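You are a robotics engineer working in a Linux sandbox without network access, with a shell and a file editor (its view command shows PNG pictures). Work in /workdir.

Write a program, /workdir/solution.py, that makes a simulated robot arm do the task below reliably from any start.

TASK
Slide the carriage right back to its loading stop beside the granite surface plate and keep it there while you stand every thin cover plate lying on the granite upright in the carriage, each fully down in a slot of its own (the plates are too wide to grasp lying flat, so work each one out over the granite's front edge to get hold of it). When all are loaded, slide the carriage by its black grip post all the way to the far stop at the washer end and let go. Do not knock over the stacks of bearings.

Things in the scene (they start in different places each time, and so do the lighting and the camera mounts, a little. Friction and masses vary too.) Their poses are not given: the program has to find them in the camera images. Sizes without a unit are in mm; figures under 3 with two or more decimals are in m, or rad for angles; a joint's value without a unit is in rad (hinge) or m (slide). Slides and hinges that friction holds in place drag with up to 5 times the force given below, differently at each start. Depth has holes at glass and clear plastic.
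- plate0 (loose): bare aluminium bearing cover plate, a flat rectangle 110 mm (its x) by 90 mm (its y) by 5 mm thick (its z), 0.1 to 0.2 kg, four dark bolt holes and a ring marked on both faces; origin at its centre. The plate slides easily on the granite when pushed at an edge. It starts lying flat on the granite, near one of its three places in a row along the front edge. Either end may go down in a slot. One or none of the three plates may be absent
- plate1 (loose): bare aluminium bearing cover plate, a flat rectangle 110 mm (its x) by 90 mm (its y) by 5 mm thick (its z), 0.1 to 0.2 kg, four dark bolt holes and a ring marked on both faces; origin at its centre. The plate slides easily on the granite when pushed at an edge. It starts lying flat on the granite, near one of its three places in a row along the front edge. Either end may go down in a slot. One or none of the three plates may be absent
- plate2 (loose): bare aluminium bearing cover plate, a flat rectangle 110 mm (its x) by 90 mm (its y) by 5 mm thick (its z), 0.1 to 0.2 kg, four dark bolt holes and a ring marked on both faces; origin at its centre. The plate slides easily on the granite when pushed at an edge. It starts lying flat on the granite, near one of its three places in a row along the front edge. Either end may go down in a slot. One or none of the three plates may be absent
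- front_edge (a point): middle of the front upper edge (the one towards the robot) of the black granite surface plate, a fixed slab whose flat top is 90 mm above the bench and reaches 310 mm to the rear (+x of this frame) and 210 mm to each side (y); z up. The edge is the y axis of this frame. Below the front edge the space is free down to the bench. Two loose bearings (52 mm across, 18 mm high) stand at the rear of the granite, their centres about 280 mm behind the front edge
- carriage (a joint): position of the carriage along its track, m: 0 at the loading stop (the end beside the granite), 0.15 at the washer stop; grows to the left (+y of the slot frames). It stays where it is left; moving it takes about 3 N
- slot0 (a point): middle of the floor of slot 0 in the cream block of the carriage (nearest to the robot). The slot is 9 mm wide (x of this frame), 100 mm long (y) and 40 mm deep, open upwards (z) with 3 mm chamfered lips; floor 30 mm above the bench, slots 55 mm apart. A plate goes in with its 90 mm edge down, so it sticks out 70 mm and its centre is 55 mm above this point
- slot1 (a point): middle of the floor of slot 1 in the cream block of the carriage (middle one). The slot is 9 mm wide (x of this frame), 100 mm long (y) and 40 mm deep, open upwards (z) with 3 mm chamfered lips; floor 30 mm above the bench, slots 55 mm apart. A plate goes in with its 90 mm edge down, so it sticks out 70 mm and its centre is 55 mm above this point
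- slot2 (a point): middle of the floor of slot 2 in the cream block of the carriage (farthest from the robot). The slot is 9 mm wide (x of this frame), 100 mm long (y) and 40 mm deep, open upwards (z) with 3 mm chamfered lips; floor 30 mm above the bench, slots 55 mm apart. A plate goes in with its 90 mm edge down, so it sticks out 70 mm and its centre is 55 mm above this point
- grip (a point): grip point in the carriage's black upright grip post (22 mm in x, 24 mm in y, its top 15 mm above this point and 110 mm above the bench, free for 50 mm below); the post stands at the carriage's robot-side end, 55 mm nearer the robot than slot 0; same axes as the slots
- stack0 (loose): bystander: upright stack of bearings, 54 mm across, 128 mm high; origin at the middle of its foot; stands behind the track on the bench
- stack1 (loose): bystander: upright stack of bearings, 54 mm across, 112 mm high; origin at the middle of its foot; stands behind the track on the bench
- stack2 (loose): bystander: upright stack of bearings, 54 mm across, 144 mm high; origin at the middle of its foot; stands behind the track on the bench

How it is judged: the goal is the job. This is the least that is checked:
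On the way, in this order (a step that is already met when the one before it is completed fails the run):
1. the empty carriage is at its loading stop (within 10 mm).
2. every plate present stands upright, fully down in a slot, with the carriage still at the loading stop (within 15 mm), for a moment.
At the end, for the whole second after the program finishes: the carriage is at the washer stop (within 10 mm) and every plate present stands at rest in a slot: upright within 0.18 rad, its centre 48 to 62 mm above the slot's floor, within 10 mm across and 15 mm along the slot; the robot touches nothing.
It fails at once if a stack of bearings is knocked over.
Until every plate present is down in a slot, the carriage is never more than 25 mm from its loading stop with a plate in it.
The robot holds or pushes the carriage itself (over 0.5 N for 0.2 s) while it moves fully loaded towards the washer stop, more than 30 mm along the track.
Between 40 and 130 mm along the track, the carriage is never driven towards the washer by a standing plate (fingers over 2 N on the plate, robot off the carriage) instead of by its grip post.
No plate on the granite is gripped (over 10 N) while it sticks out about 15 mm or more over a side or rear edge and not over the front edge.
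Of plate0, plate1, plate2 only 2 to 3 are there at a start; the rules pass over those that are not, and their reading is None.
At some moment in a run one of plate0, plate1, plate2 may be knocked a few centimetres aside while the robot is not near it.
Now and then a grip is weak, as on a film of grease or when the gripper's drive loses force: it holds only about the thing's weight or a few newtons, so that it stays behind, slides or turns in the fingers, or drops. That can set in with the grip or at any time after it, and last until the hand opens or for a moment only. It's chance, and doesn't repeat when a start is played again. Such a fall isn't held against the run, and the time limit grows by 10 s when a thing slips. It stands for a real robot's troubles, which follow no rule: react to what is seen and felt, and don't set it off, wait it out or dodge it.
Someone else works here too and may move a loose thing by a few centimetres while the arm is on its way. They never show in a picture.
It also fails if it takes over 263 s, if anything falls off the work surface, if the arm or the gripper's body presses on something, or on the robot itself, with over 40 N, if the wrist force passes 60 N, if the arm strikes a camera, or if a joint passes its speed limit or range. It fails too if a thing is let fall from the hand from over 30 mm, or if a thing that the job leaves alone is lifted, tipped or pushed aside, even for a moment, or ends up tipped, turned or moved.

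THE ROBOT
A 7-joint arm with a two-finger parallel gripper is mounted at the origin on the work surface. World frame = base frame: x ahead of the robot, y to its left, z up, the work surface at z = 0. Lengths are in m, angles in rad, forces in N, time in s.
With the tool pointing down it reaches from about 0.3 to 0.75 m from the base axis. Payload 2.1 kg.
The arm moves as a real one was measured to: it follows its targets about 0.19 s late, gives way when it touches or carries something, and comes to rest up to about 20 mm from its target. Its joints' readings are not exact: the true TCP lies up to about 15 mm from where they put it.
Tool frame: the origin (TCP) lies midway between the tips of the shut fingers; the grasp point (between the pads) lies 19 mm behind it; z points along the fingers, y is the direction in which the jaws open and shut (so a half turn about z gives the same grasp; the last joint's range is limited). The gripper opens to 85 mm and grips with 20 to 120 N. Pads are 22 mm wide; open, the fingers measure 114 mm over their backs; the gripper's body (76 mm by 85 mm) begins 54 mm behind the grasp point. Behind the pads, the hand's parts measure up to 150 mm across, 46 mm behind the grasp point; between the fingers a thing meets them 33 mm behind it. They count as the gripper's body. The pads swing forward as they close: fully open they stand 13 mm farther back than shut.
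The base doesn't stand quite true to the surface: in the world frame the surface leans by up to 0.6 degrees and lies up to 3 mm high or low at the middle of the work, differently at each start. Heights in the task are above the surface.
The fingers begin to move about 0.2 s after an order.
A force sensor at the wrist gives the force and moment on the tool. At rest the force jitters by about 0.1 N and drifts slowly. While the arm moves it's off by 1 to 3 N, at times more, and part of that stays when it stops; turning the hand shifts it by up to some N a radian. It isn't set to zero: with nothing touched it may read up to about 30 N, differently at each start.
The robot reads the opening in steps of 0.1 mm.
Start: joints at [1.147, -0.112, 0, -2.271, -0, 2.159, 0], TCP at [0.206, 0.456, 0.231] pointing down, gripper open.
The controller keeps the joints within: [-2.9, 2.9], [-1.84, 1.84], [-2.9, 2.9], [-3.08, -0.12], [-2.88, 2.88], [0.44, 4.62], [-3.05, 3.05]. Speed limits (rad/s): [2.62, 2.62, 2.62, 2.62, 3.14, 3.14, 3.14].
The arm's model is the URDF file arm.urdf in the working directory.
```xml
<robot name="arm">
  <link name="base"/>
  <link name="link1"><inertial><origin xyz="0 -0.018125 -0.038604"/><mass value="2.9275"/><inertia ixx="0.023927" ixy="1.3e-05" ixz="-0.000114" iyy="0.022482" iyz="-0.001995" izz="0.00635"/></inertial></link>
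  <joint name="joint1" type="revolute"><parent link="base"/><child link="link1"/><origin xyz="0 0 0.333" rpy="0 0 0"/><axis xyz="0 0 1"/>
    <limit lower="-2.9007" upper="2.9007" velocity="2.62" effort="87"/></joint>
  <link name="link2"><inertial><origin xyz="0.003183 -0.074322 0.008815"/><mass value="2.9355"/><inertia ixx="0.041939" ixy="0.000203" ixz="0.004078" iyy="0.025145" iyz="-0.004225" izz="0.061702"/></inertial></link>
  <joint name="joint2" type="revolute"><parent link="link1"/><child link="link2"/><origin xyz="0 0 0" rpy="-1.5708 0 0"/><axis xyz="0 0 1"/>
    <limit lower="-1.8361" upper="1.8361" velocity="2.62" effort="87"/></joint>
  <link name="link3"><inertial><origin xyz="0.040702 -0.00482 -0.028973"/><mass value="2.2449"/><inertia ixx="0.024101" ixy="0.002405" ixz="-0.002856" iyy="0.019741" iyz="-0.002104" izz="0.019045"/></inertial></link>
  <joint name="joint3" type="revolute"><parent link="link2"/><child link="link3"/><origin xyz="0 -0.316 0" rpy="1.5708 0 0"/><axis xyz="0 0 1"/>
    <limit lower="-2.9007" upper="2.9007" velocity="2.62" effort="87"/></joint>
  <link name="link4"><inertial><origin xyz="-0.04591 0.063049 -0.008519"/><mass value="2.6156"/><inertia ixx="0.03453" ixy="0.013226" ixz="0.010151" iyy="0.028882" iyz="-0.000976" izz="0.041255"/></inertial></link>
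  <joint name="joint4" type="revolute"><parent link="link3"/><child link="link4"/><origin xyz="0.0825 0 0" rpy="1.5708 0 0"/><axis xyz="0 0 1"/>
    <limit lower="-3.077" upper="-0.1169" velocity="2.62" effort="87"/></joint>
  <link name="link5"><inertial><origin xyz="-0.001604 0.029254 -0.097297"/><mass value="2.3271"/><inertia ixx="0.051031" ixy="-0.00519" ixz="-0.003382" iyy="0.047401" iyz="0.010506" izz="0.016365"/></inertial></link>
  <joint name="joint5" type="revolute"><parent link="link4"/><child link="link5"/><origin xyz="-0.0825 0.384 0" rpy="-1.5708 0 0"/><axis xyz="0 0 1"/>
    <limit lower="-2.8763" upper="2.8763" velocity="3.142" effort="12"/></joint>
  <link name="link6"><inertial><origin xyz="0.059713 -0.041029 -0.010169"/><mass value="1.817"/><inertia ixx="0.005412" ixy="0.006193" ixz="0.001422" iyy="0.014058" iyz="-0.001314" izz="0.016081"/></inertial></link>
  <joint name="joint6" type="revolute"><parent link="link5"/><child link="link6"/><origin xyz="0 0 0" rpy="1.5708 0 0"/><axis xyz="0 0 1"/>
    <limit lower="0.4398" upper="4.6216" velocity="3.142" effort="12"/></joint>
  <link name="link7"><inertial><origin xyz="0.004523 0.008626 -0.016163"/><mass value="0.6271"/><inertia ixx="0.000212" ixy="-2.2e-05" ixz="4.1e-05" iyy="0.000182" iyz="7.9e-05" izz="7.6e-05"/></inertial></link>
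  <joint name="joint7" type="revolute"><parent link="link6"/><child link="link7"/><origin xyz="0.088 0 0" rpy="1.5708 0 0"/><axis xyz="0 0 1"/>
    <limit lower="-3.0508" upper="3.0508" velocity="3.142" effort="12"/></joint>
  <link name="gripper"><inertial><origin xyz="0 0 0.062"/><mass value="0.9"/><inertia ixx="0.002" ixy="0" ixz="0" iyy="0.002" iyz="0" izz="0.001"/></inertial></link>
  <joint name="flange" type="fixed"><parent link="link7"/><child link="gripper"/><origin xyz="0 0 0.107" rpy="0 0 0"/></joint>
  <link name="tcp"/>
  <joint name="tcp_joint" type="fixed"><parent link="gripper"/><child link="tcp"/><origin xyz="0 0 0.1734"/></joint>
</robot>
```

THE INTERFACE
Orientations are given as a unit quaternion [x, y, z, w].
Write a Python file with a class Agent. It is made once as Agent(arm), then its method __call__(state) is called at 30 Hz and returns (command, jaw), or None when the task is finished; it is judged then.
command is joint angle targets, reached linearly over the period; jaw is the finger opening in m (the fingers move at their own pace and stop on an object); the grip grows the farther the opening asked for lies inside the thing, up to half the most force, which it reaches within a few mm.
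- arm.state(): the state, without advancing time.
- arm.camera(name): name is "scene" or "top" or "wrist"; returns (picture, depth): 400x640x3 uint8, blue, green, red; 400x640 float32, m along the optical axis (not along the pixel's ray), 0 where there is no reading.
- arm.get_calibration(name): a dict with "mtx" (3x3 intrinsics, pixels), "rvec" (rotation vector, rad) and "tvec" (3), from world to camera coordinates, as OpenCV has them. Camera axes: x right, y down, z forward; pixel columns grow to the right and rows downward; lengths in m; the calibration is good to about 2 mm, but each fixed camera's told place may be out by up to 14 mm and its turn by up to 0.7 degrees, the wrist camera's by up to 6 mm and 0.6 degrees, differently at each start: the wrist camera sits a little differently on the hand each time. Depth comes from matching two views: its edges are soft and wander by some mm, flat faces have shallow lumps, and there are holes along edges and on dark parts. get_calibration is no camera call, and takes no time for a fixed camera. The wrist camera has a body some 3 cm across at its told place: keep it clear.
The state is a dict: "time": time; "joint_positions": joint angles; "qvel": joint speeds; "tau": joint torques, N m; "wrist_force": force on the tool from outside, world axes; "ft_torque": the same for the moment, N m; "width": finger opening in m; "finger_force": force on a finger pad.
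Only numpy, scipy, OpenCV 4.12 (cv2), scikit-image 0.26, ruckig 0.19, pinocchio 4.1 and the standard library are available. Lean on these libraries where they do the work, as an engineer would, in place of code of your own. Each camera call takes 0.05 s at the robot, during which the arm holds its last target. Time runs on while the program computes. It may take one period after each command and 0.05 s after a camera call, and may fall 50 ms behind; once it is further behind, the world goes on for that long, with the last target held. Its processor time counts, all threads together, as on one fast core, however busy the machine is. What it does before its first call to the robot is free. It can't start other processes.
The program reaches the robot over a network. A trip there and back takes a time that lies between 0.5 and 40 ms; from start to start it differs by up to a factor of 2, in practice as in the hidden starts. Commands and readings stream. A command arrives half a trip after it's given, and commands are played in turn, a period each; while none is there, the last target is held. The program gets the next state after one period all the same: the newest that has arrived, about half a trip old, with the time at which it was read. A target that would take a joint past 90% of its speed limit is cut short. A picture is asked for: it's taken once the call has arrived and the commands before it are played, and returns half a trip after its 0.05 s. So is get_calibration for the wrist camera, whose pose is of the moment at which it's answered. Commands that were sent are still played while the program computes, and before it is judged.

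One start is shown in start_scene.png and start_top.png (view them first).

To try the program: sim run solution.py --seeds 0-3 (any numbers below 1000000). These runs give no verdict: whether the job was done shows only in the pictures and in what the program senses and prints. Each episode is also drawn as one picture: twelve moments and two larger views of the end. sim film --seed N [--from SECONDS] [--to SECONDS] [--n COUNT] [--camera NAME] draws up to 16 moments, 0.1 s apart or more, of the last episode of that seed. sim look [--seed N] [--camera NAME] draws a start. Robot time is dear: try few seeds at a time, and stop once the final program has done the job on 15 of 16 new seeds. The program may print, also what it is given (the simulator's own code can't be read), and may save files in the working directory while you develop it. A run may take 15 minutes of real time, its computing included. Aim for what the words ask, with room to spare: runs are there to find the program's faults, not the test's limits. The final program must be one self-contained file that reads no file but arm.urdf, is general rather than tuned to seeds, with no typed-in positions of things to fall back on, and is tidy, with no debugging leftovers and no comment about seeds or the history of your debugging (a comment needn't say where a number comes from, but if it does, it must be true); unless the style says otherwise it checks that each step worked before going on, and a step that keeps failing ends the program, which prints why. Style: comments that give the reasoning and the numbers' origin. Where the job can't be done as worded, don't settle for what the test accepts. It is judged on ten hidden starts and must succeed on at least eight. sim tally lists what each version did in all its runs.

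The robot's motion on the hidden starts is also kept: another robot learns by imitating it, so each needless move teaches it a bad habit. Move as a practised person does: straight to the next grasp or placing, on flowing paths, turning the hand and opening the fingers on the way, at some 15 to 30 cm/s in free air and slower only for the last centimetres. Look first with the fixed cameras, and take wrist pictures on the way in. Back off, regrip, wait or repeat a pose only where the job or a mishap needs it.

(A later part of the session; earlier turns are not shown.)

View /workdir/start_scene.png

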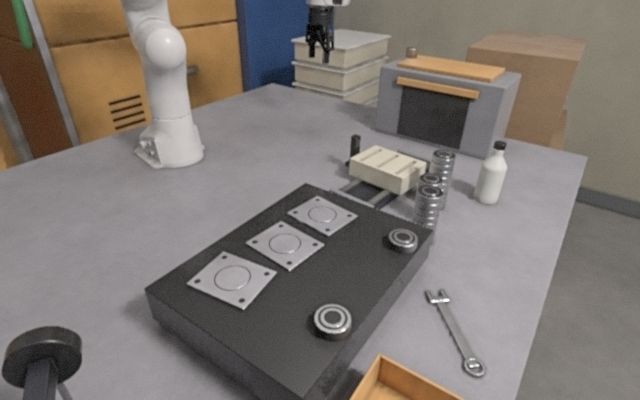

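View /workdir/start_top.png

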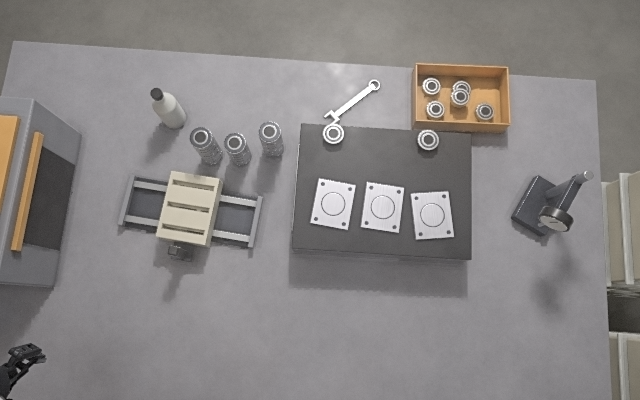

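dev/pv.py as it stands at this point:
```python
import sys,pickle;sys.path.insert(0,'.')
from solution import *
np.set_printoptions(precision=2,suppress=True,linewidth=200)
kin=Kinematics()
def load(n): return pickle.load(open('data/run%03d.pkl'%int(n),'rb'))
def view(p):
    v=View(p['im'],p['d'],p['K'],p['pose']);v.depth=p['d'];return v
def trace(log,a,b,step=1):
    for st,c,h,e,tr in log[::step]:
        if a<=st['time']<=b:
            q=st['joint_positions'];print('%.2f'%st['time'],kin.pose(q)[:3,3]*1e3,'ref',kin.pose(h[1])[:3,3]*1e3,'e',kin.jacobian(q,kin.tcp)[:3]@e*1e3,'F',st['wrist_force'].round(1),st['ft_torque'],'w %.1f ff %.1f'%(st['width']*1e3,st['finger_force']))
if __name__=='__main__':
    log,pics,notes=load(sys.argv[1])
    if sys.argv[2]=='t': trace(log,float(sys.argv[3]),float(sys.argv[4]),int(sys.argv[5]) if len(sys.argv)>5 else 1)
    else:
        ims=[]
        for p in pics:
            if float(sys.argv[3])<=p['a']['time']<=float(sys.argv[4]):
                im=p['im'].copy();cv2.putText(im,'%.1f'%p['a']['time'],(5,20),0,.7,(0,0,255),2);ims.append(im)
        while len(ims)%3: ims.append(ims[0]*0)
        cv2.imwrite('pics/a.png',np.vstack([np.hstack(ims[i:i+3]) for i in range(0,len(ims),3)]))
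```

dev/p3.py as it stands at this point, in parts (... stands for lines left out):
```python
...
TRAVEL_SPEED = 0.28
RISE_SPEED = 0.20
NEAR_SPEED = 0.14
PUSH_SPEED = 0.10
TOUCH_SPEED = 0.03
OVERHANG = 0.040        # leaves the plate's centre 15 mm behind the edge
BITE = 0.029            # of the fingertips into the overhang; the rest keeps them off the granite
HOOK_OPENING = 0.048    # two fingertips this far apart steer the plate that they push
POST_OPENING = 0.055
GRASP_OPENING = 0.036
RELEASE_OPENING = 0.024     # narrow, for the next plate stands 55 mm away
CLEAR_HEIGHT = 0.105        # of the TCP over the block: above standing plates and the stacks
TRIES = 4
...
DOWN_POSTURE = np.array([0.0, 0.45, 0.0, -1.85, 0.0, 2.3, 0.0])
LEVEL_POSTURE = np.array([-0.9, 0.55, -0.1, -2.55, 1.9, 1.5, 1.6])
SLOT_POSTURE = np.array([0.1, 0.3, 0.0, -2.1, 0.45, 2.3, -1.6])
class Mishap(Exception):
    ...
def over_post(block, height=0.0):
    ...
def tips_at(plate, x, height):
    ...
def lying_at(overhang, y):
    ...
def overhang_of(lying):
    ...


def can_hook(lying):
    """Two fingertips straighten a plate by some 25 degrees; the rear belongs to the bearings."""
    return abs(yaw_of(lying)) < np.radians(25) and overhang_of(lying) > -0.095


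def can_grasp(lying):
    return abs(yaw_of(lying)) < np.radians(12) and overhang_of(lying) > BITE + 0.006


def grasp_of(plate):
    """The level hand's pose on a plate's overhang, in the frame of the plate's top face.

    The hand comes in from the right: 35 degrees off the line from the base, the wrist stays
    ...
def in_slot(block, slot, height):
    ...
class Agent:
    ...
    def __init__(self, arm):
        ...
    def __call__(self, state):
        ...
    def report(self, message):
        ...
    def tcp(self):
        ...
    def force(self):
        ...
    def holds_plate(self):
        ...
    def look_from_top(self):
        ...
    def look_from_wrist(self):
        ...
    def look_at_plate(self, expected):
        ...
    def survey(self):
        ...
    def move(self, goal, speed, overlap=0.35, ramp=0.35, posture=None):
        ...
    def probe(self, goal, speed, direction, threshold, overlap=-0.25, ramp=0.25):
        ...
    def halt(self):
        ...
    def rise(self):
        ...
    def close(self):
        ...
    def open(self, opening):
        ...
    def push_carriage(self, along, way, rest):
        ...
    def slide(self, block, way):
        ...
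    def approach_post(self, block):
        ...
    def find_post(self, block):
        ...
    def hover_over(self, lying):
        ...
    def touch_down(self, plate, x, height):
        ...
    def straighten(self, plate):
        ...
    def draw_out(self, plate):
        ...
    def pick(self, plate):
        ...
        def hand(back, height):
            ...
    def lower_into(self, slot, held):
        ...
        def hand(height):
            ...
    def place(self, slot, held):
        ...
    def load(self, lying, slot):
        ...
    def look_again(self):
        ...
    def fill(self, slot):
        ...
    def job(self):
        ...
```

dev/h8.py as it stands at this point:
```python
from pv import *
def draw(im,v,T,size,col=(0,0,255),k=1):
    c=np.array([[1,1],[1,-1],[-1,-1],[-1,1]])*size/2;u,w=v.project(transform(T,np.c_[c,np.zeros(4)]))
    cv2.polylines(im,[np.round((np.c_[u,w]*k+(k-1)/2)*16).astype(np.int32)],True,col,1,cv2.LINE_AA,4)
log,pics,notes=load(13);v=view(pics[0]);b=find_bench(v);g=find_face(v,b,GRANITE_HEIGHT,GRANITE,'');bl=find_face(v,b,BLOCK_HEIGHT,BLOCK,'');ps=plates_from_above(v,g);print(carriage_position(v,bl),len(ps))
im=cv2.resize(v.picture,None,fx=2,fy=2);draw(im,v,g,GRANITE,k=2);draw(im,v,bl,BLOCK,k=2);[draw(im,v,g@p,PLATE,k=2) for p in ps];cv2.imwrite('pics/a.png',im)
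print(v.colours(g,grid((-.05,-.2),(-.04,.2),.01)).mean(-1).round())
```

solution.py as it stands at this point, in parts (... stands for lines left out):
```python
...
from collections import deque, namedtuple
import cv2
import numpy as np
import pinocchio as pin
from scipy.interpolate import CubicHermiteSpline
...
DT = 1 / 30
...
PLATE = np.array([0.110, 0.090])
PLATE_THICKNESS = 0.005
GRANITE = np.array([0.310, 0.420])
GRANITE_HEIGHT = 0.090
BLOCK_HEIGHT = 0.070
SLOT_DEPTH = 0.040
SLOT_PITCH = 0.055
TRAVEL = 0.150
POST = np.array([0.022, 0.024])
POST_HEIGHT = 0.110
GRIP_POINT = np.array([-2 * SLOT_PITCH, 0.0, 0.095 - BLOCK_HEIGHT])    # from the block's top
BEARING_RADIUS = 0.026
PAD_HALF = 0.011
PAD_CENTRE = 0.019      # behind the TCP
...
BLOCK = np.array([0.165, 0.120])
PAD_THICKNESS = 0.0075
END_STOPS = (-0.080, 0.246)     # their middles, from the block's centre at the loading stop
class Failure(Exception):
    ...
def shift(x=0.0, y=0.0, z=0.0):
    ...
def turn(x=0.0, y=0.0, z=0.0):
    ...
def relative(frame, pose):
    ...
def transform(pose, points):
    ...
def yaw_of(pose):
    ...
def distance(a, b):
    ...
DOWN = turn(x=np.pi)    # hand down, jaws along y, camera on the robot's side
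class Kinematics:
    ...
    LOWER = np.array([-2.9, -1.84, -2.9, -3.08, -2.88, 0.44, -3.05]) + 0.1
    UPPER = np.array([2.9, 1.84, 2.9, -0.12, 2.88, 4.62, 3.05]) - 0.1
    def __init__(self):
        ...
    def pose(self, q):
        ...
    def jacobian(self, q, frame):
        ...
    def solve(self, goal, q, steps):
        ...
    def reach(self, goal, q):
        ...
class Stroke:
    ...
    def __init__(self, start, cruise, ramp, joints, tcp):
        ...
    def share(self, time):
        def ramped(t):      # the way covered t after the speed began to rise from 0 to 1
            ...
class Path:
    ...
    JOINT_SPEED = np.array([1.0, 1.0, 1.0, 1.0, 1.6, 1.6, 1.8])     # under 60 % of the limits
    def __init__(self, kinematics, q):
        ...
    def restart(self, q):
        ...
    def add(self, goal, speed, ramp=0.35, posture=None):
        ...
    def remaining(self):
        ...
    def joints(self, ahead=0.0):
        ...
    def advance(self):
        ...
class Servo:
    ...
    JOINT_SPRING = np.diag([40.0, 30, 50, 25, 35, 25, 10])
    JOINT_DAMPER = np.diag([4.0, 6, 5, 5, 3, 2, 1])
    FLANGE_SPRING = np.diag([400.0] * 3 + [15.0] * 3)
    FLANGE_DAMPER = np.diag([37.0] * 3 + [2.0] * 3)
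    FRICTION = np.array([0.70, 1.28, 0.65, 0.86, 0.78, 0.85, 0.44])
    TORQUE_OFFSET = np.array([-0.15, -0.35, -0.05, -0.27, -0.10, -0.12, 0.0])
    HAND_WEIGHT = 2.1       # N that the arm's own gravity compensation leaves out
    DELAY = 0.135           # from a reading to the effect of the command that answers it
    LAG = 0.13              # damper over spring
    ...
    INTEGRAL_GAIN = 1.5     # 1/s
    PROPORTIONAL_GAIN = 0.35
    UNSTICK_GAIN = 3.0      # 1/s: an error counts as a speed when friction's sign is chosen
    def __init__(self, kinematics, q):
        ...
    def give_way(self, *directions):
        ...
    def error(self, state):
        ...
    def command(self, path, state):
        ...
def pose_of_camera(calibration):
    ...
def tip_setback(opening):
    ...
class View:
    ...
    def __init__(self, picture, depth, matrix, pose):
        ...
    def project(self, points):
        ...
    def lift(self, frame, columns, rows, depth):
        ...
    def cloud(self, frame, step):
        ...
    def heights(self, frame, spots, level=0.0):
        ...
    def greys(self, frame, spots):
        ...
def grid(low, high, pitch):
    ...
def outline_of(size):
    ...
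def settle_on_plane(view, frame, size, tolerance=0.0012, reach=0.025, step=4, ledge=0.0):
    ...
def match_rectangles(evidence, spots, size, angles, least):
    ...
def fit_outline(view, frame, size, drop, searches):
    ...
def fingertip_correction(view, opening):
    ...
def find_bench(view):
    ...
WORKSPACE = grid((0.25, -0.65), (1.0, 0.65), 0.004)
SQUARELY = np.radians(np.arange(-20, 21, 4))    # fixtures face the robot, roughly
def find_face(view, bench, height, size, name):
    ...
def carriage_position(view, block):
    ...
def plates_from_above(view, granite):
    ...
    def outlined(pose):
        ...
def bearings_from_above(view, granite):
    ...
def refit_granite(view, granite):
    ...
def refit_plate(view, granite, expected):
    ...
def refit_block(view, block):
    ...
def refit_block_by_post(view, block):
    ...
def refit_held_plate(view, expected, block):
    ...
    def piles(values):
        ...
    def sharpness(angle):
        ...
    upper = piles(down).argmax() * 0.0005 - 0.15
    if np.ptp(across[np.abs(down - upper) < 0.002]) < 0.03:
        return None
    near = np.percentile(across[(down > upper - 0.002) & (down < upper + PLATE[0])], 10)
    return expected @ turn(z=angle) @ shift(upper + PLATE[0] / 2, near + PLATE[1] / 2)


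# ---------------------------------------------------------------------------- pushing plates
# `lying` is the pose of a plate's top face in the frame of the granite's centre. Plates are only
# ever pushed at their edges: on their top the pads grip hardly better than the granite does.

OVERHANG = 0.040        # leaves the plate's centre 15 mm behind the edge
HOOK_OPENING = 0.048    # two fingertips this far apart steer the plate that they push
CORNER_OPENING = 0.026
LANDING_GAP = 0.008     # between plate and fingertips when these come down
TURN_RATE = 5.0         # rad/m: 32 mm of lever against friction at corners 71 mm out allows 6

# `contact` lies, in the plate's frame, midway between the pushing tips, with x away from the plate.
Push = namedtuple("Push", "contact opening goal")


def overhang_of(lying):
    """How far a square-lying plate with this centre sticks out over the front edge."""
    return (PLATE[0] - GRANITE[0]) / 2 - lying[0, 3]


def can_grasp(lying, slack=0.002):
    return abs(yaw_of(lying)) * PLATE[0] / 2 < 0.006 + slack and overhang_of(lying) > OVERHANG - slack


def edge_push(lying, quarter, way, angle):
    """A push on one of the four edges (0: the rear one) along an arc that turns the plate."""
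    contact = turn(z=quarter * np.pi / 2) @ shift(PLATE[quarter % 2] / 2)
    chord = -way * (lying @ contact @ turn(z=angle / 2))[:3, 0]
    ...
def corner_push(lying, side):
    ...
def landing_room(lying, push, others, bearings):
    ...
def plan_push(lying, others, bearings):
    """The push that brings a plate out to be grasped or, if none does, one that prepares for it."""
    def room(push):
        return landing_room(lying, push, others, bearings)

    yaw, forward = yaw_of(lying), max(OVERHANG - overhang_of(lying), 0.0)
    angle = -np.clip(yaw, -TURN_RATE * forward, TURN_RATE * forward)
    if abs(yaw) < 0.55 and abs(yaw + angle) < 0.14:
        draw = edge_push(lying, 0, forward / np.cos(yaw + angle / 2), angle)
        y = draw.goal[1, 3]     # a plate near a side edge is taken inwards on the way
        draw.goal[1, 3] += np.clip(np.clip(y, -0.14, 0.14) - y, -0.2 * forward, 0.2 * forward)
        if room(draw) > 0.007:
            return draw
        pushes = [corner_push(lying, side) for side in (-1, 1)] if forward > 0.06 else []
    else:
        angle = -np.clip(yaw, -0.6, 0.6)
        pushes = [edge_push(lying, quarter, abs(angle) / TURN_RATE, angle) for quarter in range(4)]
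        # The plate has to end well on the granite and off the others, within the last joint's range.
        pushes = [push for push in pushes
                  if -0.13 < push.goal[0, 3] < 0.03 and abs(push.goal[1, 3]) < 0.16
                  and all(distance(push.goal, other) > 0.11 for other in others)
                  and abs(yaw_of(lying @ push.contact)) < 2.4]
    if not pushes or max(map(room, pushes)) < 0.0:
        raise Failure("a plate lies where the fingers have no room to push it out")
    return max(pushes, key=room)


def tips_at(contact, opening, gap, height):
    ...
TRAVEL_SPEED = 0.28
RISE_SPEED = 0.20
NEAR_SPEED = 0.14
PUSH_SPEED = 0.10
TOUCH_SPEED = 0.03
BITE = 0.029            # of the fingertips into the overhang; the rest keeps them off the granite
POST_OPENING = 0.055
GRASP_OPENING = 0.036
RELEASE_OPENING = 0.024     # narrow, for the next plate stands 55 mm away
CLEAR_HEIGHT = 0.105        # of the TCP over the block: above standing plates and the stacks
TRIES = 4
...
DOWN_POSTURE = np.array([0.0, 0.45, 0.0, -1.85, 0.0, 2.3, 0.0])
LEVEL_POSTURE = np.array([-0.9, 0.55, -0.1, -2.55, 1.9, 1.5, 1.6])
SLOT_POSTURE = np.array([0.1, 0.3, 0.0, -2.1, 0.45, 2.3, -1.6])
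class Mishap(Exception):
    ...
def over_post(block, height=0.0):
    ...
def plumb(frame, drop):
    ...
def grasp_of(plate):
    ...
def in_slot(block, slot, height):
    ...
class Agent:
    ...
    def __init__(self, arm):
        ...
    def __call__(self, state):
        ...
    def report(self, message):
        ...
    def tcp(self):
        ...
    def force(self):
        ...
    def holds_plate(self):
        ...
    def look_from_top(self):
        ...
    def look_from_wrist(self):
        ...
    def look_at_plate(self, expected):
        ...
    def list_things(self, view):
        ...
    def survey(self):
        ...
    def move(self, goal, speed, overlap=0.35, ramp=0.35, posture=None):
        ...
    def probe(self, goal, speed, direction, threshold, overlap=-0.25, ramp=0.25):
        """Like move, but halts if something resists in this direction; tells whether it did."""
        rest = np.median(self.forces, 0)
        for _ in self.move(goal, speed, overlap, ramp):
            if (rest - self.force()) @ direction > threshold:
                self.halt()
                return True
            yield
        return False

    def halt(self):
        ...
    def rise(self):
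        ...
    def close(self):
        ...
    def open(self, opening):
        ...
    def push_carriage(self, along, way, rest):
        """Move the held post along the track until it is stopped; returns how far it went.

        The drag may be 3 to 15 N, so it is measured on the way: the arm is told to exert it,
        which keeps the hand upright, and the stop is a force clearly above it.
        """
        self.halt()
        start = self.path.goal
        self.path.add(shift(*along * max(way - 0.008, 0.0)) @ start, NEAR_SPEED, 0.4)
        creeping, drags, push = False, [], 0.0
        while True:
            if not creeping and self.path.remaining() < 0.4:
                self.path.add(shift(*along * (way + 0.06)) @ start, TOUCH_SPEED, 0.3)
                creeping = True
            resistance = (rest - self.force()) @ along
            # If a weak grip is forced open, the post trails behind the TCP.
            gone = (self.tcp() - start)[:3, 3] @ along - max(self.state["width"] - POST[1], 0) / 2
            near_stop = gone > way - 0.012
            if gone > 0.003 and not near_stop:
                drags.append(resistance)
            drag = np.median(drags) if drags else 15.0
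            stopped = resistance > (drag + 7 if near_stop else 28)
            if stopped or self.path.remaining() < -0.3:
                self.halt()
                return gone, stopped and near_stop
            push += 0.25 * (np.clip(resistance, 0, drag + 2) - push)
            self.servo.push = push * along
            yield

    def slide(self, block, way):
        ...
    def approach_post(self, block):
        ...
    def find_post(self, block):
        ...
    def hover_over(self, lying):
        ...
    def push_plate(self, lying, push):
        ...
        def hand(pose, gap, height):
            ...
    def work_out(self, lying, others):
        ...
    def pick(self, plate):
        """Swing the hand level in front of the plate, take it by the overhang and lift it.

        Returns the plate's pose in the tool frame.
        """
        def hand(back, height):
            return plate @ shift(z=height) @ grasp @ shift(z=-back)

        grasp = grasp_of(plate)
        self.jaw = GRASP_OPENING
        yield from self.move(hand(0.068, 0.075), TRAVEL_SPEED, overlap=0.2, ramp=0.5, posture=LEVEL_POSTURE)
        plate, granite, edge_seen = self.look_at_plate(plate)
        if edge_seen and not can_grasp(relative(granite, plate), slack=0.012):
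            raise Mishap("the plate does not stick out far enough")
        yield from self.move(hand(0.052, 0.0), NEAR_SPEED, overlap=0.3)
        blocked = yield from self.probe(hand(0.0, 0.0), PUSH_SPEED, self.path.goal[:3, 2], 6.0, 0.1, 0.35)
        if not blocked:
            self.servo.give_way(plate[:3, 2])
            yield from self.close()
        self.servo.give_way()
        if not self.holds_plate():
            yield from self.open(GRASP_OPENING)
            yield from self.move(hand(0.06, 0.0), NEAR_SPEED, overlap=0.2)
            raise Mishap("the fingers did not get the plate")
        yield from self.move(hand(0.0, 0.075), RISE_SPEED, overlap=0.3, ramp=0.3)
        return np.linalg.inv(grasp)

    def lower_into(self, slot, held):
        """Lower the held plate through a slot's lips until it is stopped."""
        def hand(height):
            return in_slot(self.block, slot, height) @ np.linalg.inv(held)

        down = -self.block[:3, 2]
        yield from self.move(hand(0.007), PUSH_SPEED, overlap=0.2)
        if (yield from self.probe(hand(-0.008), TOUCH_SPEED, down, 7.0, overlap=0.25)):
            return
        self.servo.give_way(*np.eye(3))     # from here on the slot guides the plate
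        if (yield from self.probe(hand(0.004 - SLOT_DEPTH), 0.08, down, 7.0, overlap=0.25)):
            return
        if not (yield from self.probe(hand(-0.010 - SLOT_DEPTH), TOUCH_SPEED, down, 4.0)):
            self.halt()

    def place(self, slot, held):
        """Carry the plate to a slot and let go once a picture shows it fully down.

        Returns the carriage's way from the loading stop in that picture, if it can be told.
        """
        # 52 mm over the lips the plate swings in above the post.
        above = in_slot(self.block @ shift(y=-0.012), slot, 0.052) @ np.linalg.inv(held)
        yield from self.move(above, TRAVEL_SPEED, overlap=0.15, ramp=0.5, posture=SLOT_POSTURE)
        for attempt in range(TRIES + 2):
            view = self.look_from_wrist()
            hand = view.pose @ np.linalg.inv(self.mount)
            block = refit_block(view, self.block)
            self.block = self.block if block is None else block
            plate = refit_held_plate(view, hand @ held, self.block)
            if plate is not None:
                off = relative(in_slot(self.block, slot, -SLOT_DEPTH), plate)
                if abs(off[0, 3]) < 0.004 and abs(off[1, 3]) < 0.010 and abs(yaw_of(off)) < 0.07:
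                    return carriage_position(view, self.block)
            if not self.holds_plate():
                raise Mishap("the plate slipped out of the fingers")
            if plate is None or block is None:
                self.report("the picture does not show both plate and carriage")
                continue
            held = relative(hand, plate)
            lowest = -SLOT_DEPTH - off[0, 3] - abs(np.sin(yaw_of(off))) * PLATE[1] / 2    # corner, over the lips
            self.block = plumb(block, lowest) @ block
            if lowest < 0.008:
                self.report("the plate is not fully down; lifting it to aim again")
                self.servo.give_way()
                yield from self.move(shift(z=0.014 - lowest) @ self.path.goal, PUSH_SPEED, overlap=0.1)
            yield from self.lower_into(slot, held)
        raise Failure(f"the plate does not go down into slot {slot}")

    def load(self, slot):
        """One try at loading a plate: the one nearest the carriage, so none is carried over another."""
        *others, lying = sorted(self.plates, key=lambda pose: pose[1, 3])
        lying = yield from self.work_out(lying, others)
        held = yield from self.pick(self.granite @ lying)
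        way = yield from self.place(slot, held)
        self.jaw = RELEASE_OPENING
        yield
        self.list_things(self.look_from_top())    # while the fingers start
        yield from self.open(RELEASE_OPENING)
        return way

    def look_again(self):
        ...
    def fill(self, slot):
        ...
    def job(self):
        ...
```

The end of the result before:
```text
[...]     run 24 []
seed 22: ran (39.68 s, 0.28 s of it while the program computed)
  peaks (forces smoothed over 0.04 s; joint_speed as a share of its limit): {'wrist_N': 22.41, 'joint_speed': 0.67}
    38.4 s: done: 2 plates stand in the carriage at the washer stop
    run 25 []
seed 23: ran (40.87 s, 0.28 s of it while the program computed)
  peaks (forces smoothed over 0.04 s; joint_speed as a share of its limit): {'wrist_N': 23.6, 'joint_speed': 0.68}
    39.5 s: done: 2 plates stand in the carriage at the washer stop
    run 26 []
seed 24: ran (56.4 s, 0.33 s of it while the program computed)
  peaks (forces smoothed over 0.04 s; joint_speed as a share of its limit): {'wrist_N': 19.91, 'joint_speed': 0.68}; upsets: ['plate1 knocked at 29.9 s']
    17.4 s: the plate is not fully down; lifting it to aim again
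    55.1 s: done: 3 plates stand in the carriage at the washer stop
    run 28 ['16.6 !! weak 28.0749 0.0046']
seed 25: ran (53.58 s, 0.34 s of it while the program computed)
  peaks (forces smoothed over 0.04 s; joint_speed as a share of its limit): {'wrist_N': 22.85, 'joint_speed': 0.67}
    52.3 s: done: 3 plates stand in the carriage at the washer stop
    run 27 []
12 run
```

```bash
cd /workdir; sed -n 6,16p data/run028.txt; python dev/pv.py 28 t 16.3 19.6 2 | cut -c1-34,66-200; grep -h -B1 -A3 "weak" data/run015.txt; grep -h held data/run0{17..28}.txt | awk '{gsub(/[\[\]|]/,""); if($10>-20) print $10,$11,$12,$15; else printf "%s %s %s -> ",$3,$4,$8}' | column -c 160; grep -h "overhang [0-9]" data/run0{17..28}.txt | awk '{printf "%s/%s/%s ",$11,$13,$14}'; grep -h slide data/run0{17..28}.txt
```

```bash
cd /workdir; ls -t pics | head -3; cp $(ls -t pics/film_*_24.png | head -1) pics/b.png
```

View /workdir/pics/b.png

```text
11.3 plate [-8.0 6.2 -6.4 | 0.8 0.7 0.9] overhang 41.3 yaw -0.3 True
16.0 held [3.5 1.3 0.0 | -0.0 0.0 -0.5] slot [-93.1 0.2 -0.8 | 0.7 2.8 1.1]
16.6 !! weak 28.0749 0.0046
16.8 weak ends 64.8107 0.0036
17.4 held [4.4 -2.6 0.0 | -0.0 -0.0 -2.5] slot [-37.7 -2.8 1.1 | 0.6 -0.2 -2.2]
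17.4 !! the plate is not fully down; lifting it to aim again
20.0 held [-0.5 0.4 -0.0 | 0.0 0.0 0.5] slot [-0.8 -0.4 1.7 | 0.3 -0.1 0.7]
20.0 way -0.0020
22.2 plate [-4.4 -0.4 -3.1 | -0.2 0.2 3.3] overhang -60.7 yaw -2.2 True
22.2 push [-39.3 -2.4 5.0 | -0.0 -0.0 -2.2] [55.0 0.0 0.0 | 0.0 0.0 0.0] [-140.0 -0.5 5.0 | -0.0 -0.0 0.0] room 0.0764 [ 0.1199  0.0976  0.1207 -0.1347]
23.6 plate [1.0 -0.9 -0.8 | -0.2 0.1 -0.1] overhang -61.7 yaw -2.3 False
16.32 [627.12 130.31 209.81] ref [-1.16  0.67] F [-1.1 -2.   1.2] [-0.74  0.08 -0.03] w 3.9 ff 63.5
16.38 [626.94 130.22 205.04] ref [-1.33  0.55] F [-1.3 -1.8  2. ] [-0.77  0.1  -0.02] w 3.9 ff 63.5
16.45 [626.85 129.96 198.99] ref [-1.31  0.52] F [-0.5 -2.1  1.6] [-0.8   0.09 -0.01] w 3.9 ff 63.5
16.52 [626.79 129.63 192.45] ref [-1.22  0.48] F [-1.2 -2.3  1.9] [-0.8   0.11 -0.02] w 3.9 ff 63.5
16.58 [626.6  129.31 185.8 ] ref [-1.12  0.55] F [-1.4 -2.6  2.4] [-0.77  0.12 -0.03] w 3.9 ff 63.5
16.65 [626.32 129.03 179.43] ref [-1.04  0.57] F [-1.8 -1.4  0.6] [-0.8   0.12 -0.03] w 3.9 ff 63.4
16.72 [626.06 128.79 174.14] ref [-0.97  0.46] F [-1.5 -2.1  1.1] [-0.78  0.14 -0.03] w 4.8 ff 13.8
16.78 [625.86 128.52 170.63] ref [-0.82  0.  ] F [-1.3 -1.4  0.7] [-0.58  0.09 -0.02] w 3.6 ff 64.8
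16.85 [625.62 128.16 168.48] ref [-0.54 -0.4 ] F [-0.9 -2.3  1.3] [-0.8   0.13 -0.02] w 3.6 ff 64.9
16.92 [625.45 128.   166.95] ref [-0.41 -0.38] F [-1.4 -2.3  1.3] [-0.78  0.13 -0.01] w 3.6 ff 64.9
16.98 [625.39 127.85 165.27] ref [-0.29 -0.31] F [-1.5 -2.6  0.9] [-0.77  0.13 -0.03] w 3.6 ff 64.9
17.05 [625.43 127.68 163.41] ref [-0.16 -0.42] F [-2.  -1.8  5.8] [-0.13  0.19  0.02] w 3.6 ff 65.8
17.12 [626.2  127.92 163.39] ref [-0.43 -2.4 ] F [-1.5 -1.9  4.7] [-0.55  0.23 -0.01] w 3.6 ff 65.5
17.18 [626.56 128.08 163.39] ref [-0.63 -4.4 ] F [-1.5 -2.2  5. ] [-0.57  0.28  0.01] w 3.6 ff 65.6
17.25 [626.77 128.23 163.26] ref [-0.81 -6.27] F [-2.  -2.3  6.1] [-0.49  0.37  0.03] w 3.6 ff 65.8
17.32 [627.   128.44 163.  ] ref [-1.05 -7.94] F [-2.6 -2.4  8.5] [-0.4   0.46  0.06] w 3.6 ff 66.2
17.46 [627.1  128.93 159.3 ] ref [  -1.57 -10.18] F [-1.2 -2.3  2.8] [-0.71  0.13 -0.02] w 3.6 ff 65.1
17.52 [626.3  128.8  152.03] ref [-0.66  2.38] F [-1.2 -1.1  1.1] [-0.48  0.11 -0.02] w 3.6 ff 65.0
17.59 [625.14 129.13 146.44] ref [-0.51 13.58] F [-0.9 -1.  -2.1] [-0.59 -0.   -0.02] w 3.6 ff 65.0
17.66 [625.33 129.26 147.02] ref [-0.64 14.41] F [-1.5 -1.3 -1.3] [-0.7   0.14 -0.02] w 3.6 ff 65.0
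17.73 [626.25 129.65 152.85] ref [-1.06 10.37] F [-0.9 -1.8 -0.3] [-0.83  0.15 -0.01] w 3.6 ff 65.1
17.79 [627.53 129.86 162.15] ref [-1.27  3.62] F [-0.7 -1.4  0.5] [-0.77  0.1  -0.03] w 3.6 ff 65.1
17.86 [628.35 129.84 172.29] ref [-1.24 -0.22] F [-0.4 -1.7  1.8] [-0.73  0.1  -0.02] w 3.6 ff 65.1
17.93 [628.36 129.56 180.83] ref [-0.96 -5.29] F [-1.  -2.4  2.2] [-0.75  0.14 -0.01] w 3.6 ff 65.1
17.99 [627.92 129.24 186.47] ref [-0.63 -8.17] F [-0.9 -2.   2.3] [-0.74  0.16 -0.01] w 3.6 ff 65.1
18.06 [627.5  129.   188.96] ref [-0.39 -8.93] F [-1.7 -1.9  2.4] [-0.73  0.15 -0.02] w 3.6 ff 65.1
18.12 [627.25 128.93 188.44] ref [-0.33 -7.68] F [-1.4 -1.6  2. ] [-0.75  0.14 -0.04] w 3.6 ff 65.1
18.19 [626.82 128.72 185.82] ref [-0.13 -5.03] F [-1.4 -2.   1.6] [-0.78  0.16 -0.02] w 3.6 ff 65.1
18.26 [626.58 128.59 182.28] ref [ 0.02 -1.56] F [-0.9 -2.1  1. ] [-0.79  0.16 -0.01] w 3.6 ff 65.1
18.32 [626.4  128.7  178.73] ref [.07 1.22] F [-1.1 -1.7  0.5] [-0.8   0.14 -0.04] w 3.6 ff 65.1
18.39 [626.33 129.03 175.78] ref [-0.01  2.89] F [-1.3 -1.7  0.7] [-0.81  0.12 -0.02] w 3.6 ff 65.1
18.46 [626.23 129.53 173.72] ref [-0.21  3.39] F [-1.2 -2.   0.7] [-0.84  0.13 -0.  ] w 3.6 ff 65.1
18.52 [626.35 130.05 172.68] ref [-0.41  2.81] F [-0.8 -1.8  1.1] [-0.85  0.14 -0.01] w 3.6 ff 65.1
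18.59 [626.67 130.46 172.51] ref [-0.55  1.54] F [-0.9 -1.9  0.9] [-0.83  0.14 -0.02] w 3.6 ff 65.1
18.66 [627.05 130.66 172.87] ref [-0.54  0.17] F [-0.8 -1.9  1.4] [-0.81  0.13 -0.  ] w 3.6 ff 65.1
18.73 [627.18 130.63 172.98] ref [-0.39 -0.65] F [-0.4 -2.   1.3] [-0.83  0.12 -0.01] w 3.6 ff 65.1
18.79 [626.86 130.42 172.28] ref [-0.14 -0.97] F [-1.  -2.   1.8] [-0.82  0.13 -0.01] w 3.6 ff 65.1
18.86 [626.45 130.13 170.66] ref [ 0.13 -0.93] F [-1.  -2.   1.7] [-0.84  0.13 -0.01] w 3.6 ff 65.1
18.93 [626.15 129.93 168.5 ] ref [ 0.29 -0.74] F [-1.1 -2.2  1. ] [-0.85  0.16 -0.01] w 3.6 ff 65.1
18.99 [626.02 129.88 166.15] ref [ 0.31 -0.39] F [-1.  -2.1  1. ] [-0.85  0.14 -0.01] w 3.6 ff 65.1
19.06 [626.04 129.96 163.77] ref [ 0.2  -0.  ] F [-1.1 -1.9  1.1] [-0.85  0.16 -0.  ] w 3.6 ff 65.1
19.12 [626.21 130.11 161.48] ref [.01 0.28] F [-1.  -2.4  1.4] [-0.85  0.15 -0.01] w 3.6 ff 65.1
19.19 [626.39 130.23 159.08] ref [-0.16  0.49] F [-0.8 -1.5  1.8] [-0.81  0.14 -0.02] w 3.6 ff 65.1
19.26 [626.46 130.24 155.81] ref [-0.22  0.66] F [-0.5 -2.2  1.7] [-0.81  0.14 -0.03] w 3.6 ff 65.1
19.32 [626.53 130.14 151.41] ref [-0.2   0.71] F [-1.4 -2.2  1.3] [-0.82  0.14 -0.01] w 3.6 ff 65.1
19.39 [626.66 129.98 146.32] ref [-0.13  0.58] F [-1.5 -1.8  1.3] [-0.85  0.14 -0.03] w 3.6 ff 65.1
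19.46 [626.82 129.81 141.06] ref [-0.06  0.42] F [-1.1 -1.5  1.6] [-0.84  0.13 -0.03] w 3.6 ff 65.1
19.52 [627.01 129.66 135.98] ref [-0.01  0.28] F [-1.4 -1.2  0.8] [-0.87  0.15 -0.01] w 3.6 ff 65.1
19.59 [627.23 129.59 131.72] ref [-0.01  0.16] F [-0.7 -2.2  0.6] [-0.89  0.15 -0.01] w 3.6 ff 65.1
11.5 plate [-5.8 8.3 -5.7 | 1.3 1.0 1.2] overhang 34.3 yaw -3.9 True
13.7 !! weak 38.5948 0.0043
14.5 weak ends 65.1704 0.0039
16.2 held [3.3 3.4 -0.0 | 0.0 0.0 3.5] slot [-93.8 -3.3 -3.1 | 1.4 1.3 4.6]
18.2 held [-0.0 0.3 0.0 | -0.0 0.0 0.5] slot [-0.3 0.0 0.2 | 0.5 0.1 0.6]
18.2 way -0.0020
39.3/-0.6/True 41.4/0.1/False 40.1/-0.4/True 39.9/-1.8/True 43.4/-0.7/False 40.7/-1.0/True 39.3/0.2/True 40.7/0.2/False 43.1/1.2/True 42.6/-1.2/True 44.9/0.3/False 41.7/-0.8/True 42.5/0.2/False 42.1/-1.0/True 42.2/-0.4/True 40.3/0.7/False 42.3/-0.2/True 41.6/-0.2/True 44.7/-0.0/False 40.5/0.2/True 30.1/-5.6/False 41.1/-0.1/False 41.8/1.2/True 30.1/-3.7/True 43.0/-0.2/True 41.4/-0.1/False 40.1/-0.4/True 40.7/-0.5/True 38.9/-0.0/False 41.3/-0.3/True 43.0/1.0/True 46.6/0.3/False 4.7 slide 0.0915 (0.0972, True) [ -1.6737 -18.7792   2.744 ]
37.5 slide 0.1500 (0.1512, True) [ 2.1071 16.8861 -2.6967]
4.6 slide 0.0890 (0.0913, True) [ -0.6292 -13.6523   2.7429]
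51.8 slide 0.1500 (0.1509, True) [ 0.957  12.8125 -2.6486]
4.7 slide 0.0675 (0.0740, True) [  0.3227 -13.453    2.6546]
51.4 slide 0.1500 (0.1514, True) [ 0.8895 13.2543 -2.1663]
4.5 slide 0.0680 (0.0715, True) [  1.2241 -21.5289   2.0946]
51.7 slide 0.1500 (0.1514, True) [-0.7748 19.6175 -1.3056]
4.5 slide 0.0495 (0.0533, True) [ -1.5474 -15.1132   1.8027]
37.2 slide 0.1500 (0.1510, True) [ 1.8338 14.0994 -2.7027]
4.6 slide 0.0595 (0.0640, True) [  0.084  -19.3253   2.67  ]
51.7 slide 0.1500 (0.1514, True) [ 0.3164 18.897  -2.2925]
4.8 slide 0.0535 (0.0565, True) [  1.471  -13.0031   2.4447]
52.1 slide 0.1500 (0.1519, True) [-1.0982 12.3946 -2.3728]
4.7 slide 0.0610 (0.0663, True) [ -2.3745 -19.2363   1.9672]
51.7 slide 0.1500 (0.1514, True) [ 2.2612 18.2836 -1.7071]
4.6 slide 0.0750 (0.0806, True) [  1.7532 -20.7164   2.6543]
37.1 slide 0.1500 (0.1517, True) [-1.3278 20.0184 -3.0363]
4.6 slide 0.0680 (0.0748, True) [ -2.0642 -21.6258   2.2108]
38.3 slide 0.1500 (0.1519, True) [ 1.8088 20.0644 -2.0385]
4.7 slide 0.0565 (0.0646, True) [  0.6088 -21.3387   3.6576]
51.0 slide 0.1500 (0.1514, True) [ 1.7449 19.3301 -3.3673]
4.7 slide 0.0960 (0.0994, True) [  0.4987 -17.8516   2.4905]
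53.8 slide 0.1500 (0.1512, True) [ 0.2242 17.2253 -2.0526]
bash: column: command not found
```

```text
film_67_25.png
film_67_24.png
film_67_23.png
```

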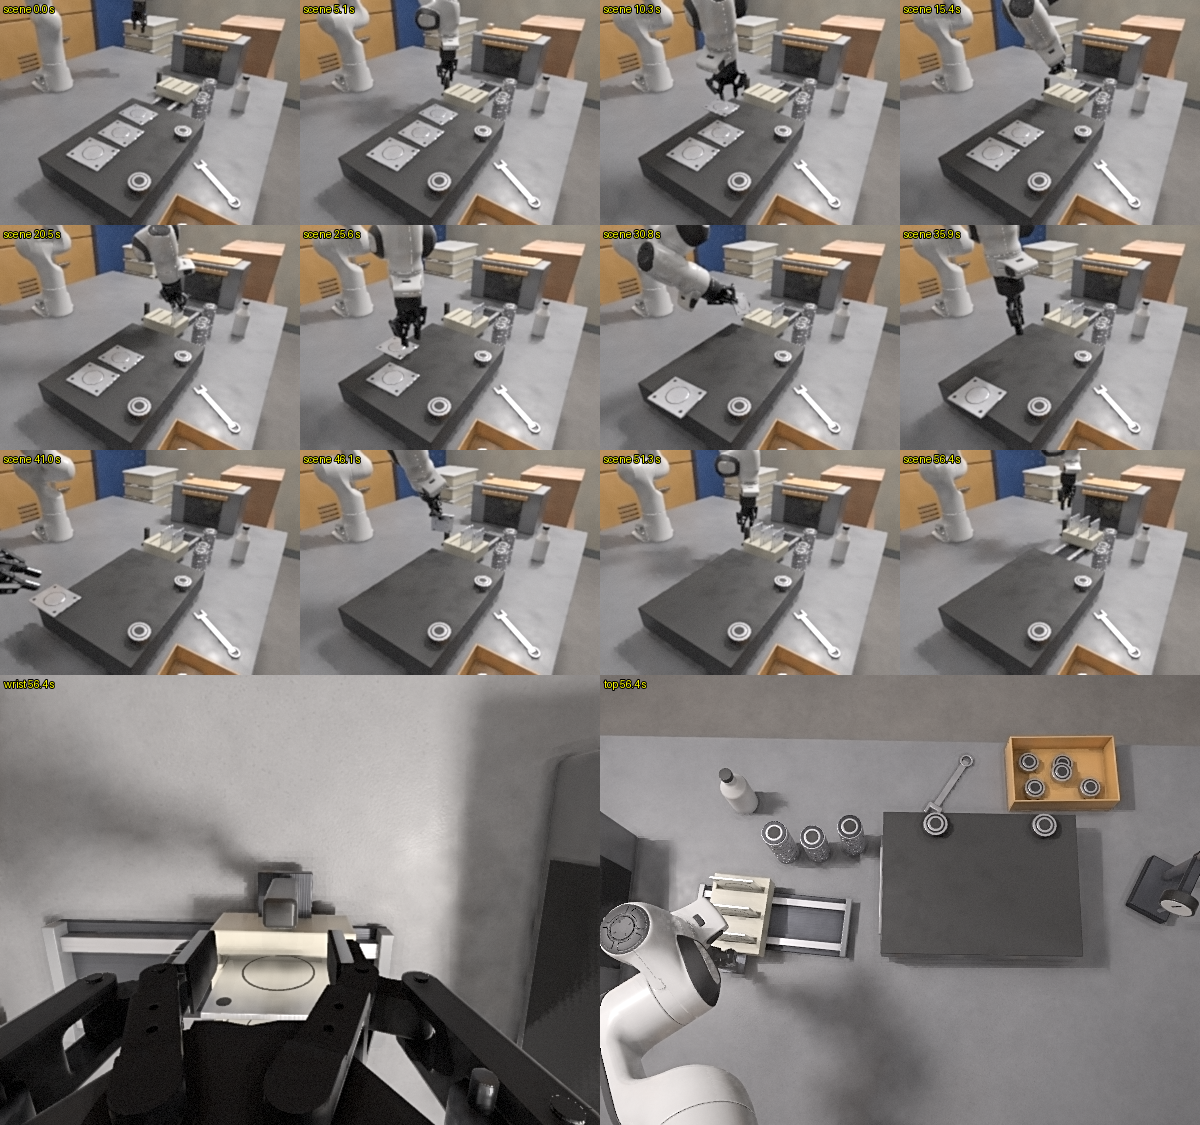

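```bash
cd /workdir; python - <<'E'
s=open('solution.py').read()
def rep(a,b):
    global s
    assert s.count(a)==1,(s.count(a),a);s=s.replace(a,b)
def cut(a,b,new):
    global s
    i=s.index(a);j=s.index(b,i);s=s[:i]+new+s[j:]
rep('''                self.halt()
                return True
            yield
''','''                self.halt()
                yield       # sends the relaxed target before a picture can hold the old one
                return True
            yield
''')
rep('''TOUCH_SPEED, down, 4.0)):
            self.halt()
''','''TOUCH_SPEED, down, 4.0)):
            self.halt()     # a weak grip lets the plate slide up without a force to feel
            yield
''')
rep('''        plate, granite, edge_seen = self.look_at_plate(plate)
        if edge_seen and not can_grasp(relative(granite, plate), slack=0.012):
            raise Mishap("the plate does not stick out far enough")
''','''        expected, plate = plate, self.look_at_plate(plate)[0]
        off = relative(expected, plate)
        if off[0, 3] > 0.008 or abs(yaw_of(off)) > 0.2:
            raise Mishap("the plate does not stick out as it should")
''')
rep('''def can_grasp(lying, slack=0.002):
    return abs(yaw_of(lying)) * PLATE[0] / 2 < 0.006 + slack and overhang_of(lying) > OVERHANG - slack
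''','''def can_grasp(lying):
    return abs(yaw_of(lying)) < GRASP_YAW and overhang_of(lying) > OVERHANG - 0.002
''')
rep("abs(yaw + angle) < 0.14","abs(yaw + angle) < GRASP_YAW")
rep("TURN_RATE = 5.0 ","GRASP_YAW = 0.14        # more askew, a fingertip's corner would meet the granite's front\nTURN_RATE = 5.0 ")
rep('''# ---------------------------------------------------------------------------- pushing''','''def standing_height(view, block, slot):
    """How far a plate that stands in or on a slot sticks up at its middle; None if there is none."""
    points = view.cloud(block @ shift((slot - 1) * SLOT_PITCH, 0, 0.085), 2)
    points = points[(np.abs(points) < (0.025, 0.012, 0.04)).all(1)]
    return 0.085 + np.percentile(points[:, 2], 90) if len(points) > 15 else None


# ---------------------------------------------------------------------------- pushing''')
cut("    def place(self","    def load(self",'''    def retake(self, slot, held):
        """After a plate has dropped: leave it if it fell into the slot, grip it if it stands cocked.

        Returns whether it is in the hand again. `held` is its pose in the hand for a good grasp.
        """
        def hand(height):
            return in_slot(self.block, slot, height) @ np.linalg.inv(held)

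        self.report("the plate slipped out of the fingers")
        self.servo.give_way()
        yield from self.move(hand(CARRY_HEIGHT), RISE_SPEED, overlap=0.0)
        yield from self.open(GRASP_OPENING)
        top = standing_height(self.look_from_wrist(), self.block, slot)
        if top is None:
            raise Mishap("it does not stand in the carriage")
        if top < PLATE[0] - SLOT_DEPTH + 0.005:
            return False
        yield from self.probe(hand(top - PLATE[0]), PUSH_SPEED, -self.block[:3, 2], 6.0, overlap=0.0)
        self.servo.give_way(*np.eye(3))
        yield from self.close()
        return True

    def place(self, slot, grasped):
        """Carry the plate to a slot and lower it, until a picture shows it fully down.

        Each round measures anew how the plate sits in the hand, so a slip is made up for.
        Returns the carriage's way from the loading stop in the last picture, if it can be told.
        """
        held = grasped
        above = in_slot(self.block, slot, CARRY_HEIGHT) @ np.linalg.inv(held)
        yield from self.move(above, TRAVEL_SPEED, overlap=0.2, ramp=0.5, posture=SLOT_POSTURE)
        for _ in range(TRIES + 3):
            if not self.holds_plate():
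                held = grasped
                if not (yield from self.retake(slot, held)):
                    return None
                continue
            view = self.look_from_wrist()
            hand = view.pose @ np.linalg.inv(self.mount)
            block = refit_block(view, self.block)
            plate = None if block is None else refit_held_plate(view, hand @ held, block)
            if plate is None:
                self.report("the picture does not show both plate and carriage")
                yield
                continue
            off = relative(in_slot(block, slot, -SLOT_DEPTH), plate)
            if abs(off[0, 3]) < 0.004 and abs(off[1, 3]) < 0.010 and abs(yaw_of(off)) < 0.07:
                return carriage_position(view, block)
            lowest = -SLOT_DEPTH - off[0, 3] - abs(np.sin(yaw_of(off))) * PLATE[1] / 2    # corner, over the lips
            self.block, held = plumb(block, lowest) @ block, relative(hand, plate)
            if lowest < 0.008:
                self.report("the plate is not fully down; lifting it to aim again")
                yield from self.move(shift(z=0.014 - lowest) @ self.path.goal, PUSH_SPEED, overlap=0.1)
            yield from self.lower_into(slot, held)
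        raise Failure(f"the plate does not go down into slot {slot}")

''')
rep('''        down = -self.block[:3, 2]
        yield from self.move(hand(0.007)''','''        down = -self.block[:3, 2]
        self.servo.give_way()
        yield from self.move(hand(0.007)''')
rep("TRIES = 4\n","CARRY_HEIGHT = 0.052        # of a plate over the lips, so that it swings in above the post\nTRIES = 4\n")
open('solution.py','w').write(s)
E
cat > dev/sp.py <<'E'
from pv import *
log,pics,notes=load(sys.argv[1]);T=np.array([l[0]['time'] for l in log]);P=np.array([kin.pose(l[0]['joint_positions'])[:3,3] for l in log])
V=np.array([np.linalg.norm(kin.jacobian(l[0]['joint_positions'],kin.tcp)[:3]@l[0]['qvel']) for l in log]);W=np.array([l[0]['width'] for l in log])
im=np.full((800,1800,3),255,'u1')
for r in(0,1):
    for v in(0,.1,.2,.3): cv2.line(im,(0,int(r*400+380-v*1000)),(1800,int(r*400+380-v*1000)),(200,200,200))
    for t in range(28): cv2.putText(im,str(t+r*28),(t*64,r*400+395),0,.4,(0,0,0))
    for Y,c in((V*1000,(0,0,220)),(P[:,2]*1000,(200,0,0)),(W*1000,(0,150,0))): cv2.polylines(im,[np.c_[(T-r*28)*64,r*400+380-Y].astype(np.int32)],False,c,1,cv2.LINE_AA)
    for p in pics: cv2.circle(im,(int((p['a']['time']-r*28)*64),r*400+10),3,(0,0,0),-1)
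cv2.imwrite('pics/a.png',im)
E
python dev/sp.py 27; grep -h -A1 weak data/run010.txt data/run012.txt
```

View /workdir/pics/a.png

```text
40.8 !! weak 8.8994 0.0049
41.6 weak ends 65.0953 0.0039
43.6 held [1.6 4.5 0.0 | 0.0 -0.0 4.5] slot [-89.5 -9.9 -4.2 | 3.6 1.7 5.4]
--
26.9 !! weak 13.1718 0.0048
27.6 weak ends 65.1878 0.0039
29.4 held [3.1 5.3 0.0 | 0.0 -0.0 5.0] slot [-88.1 -8.7 -3.8 | 2.6 2.2 5.7]
```

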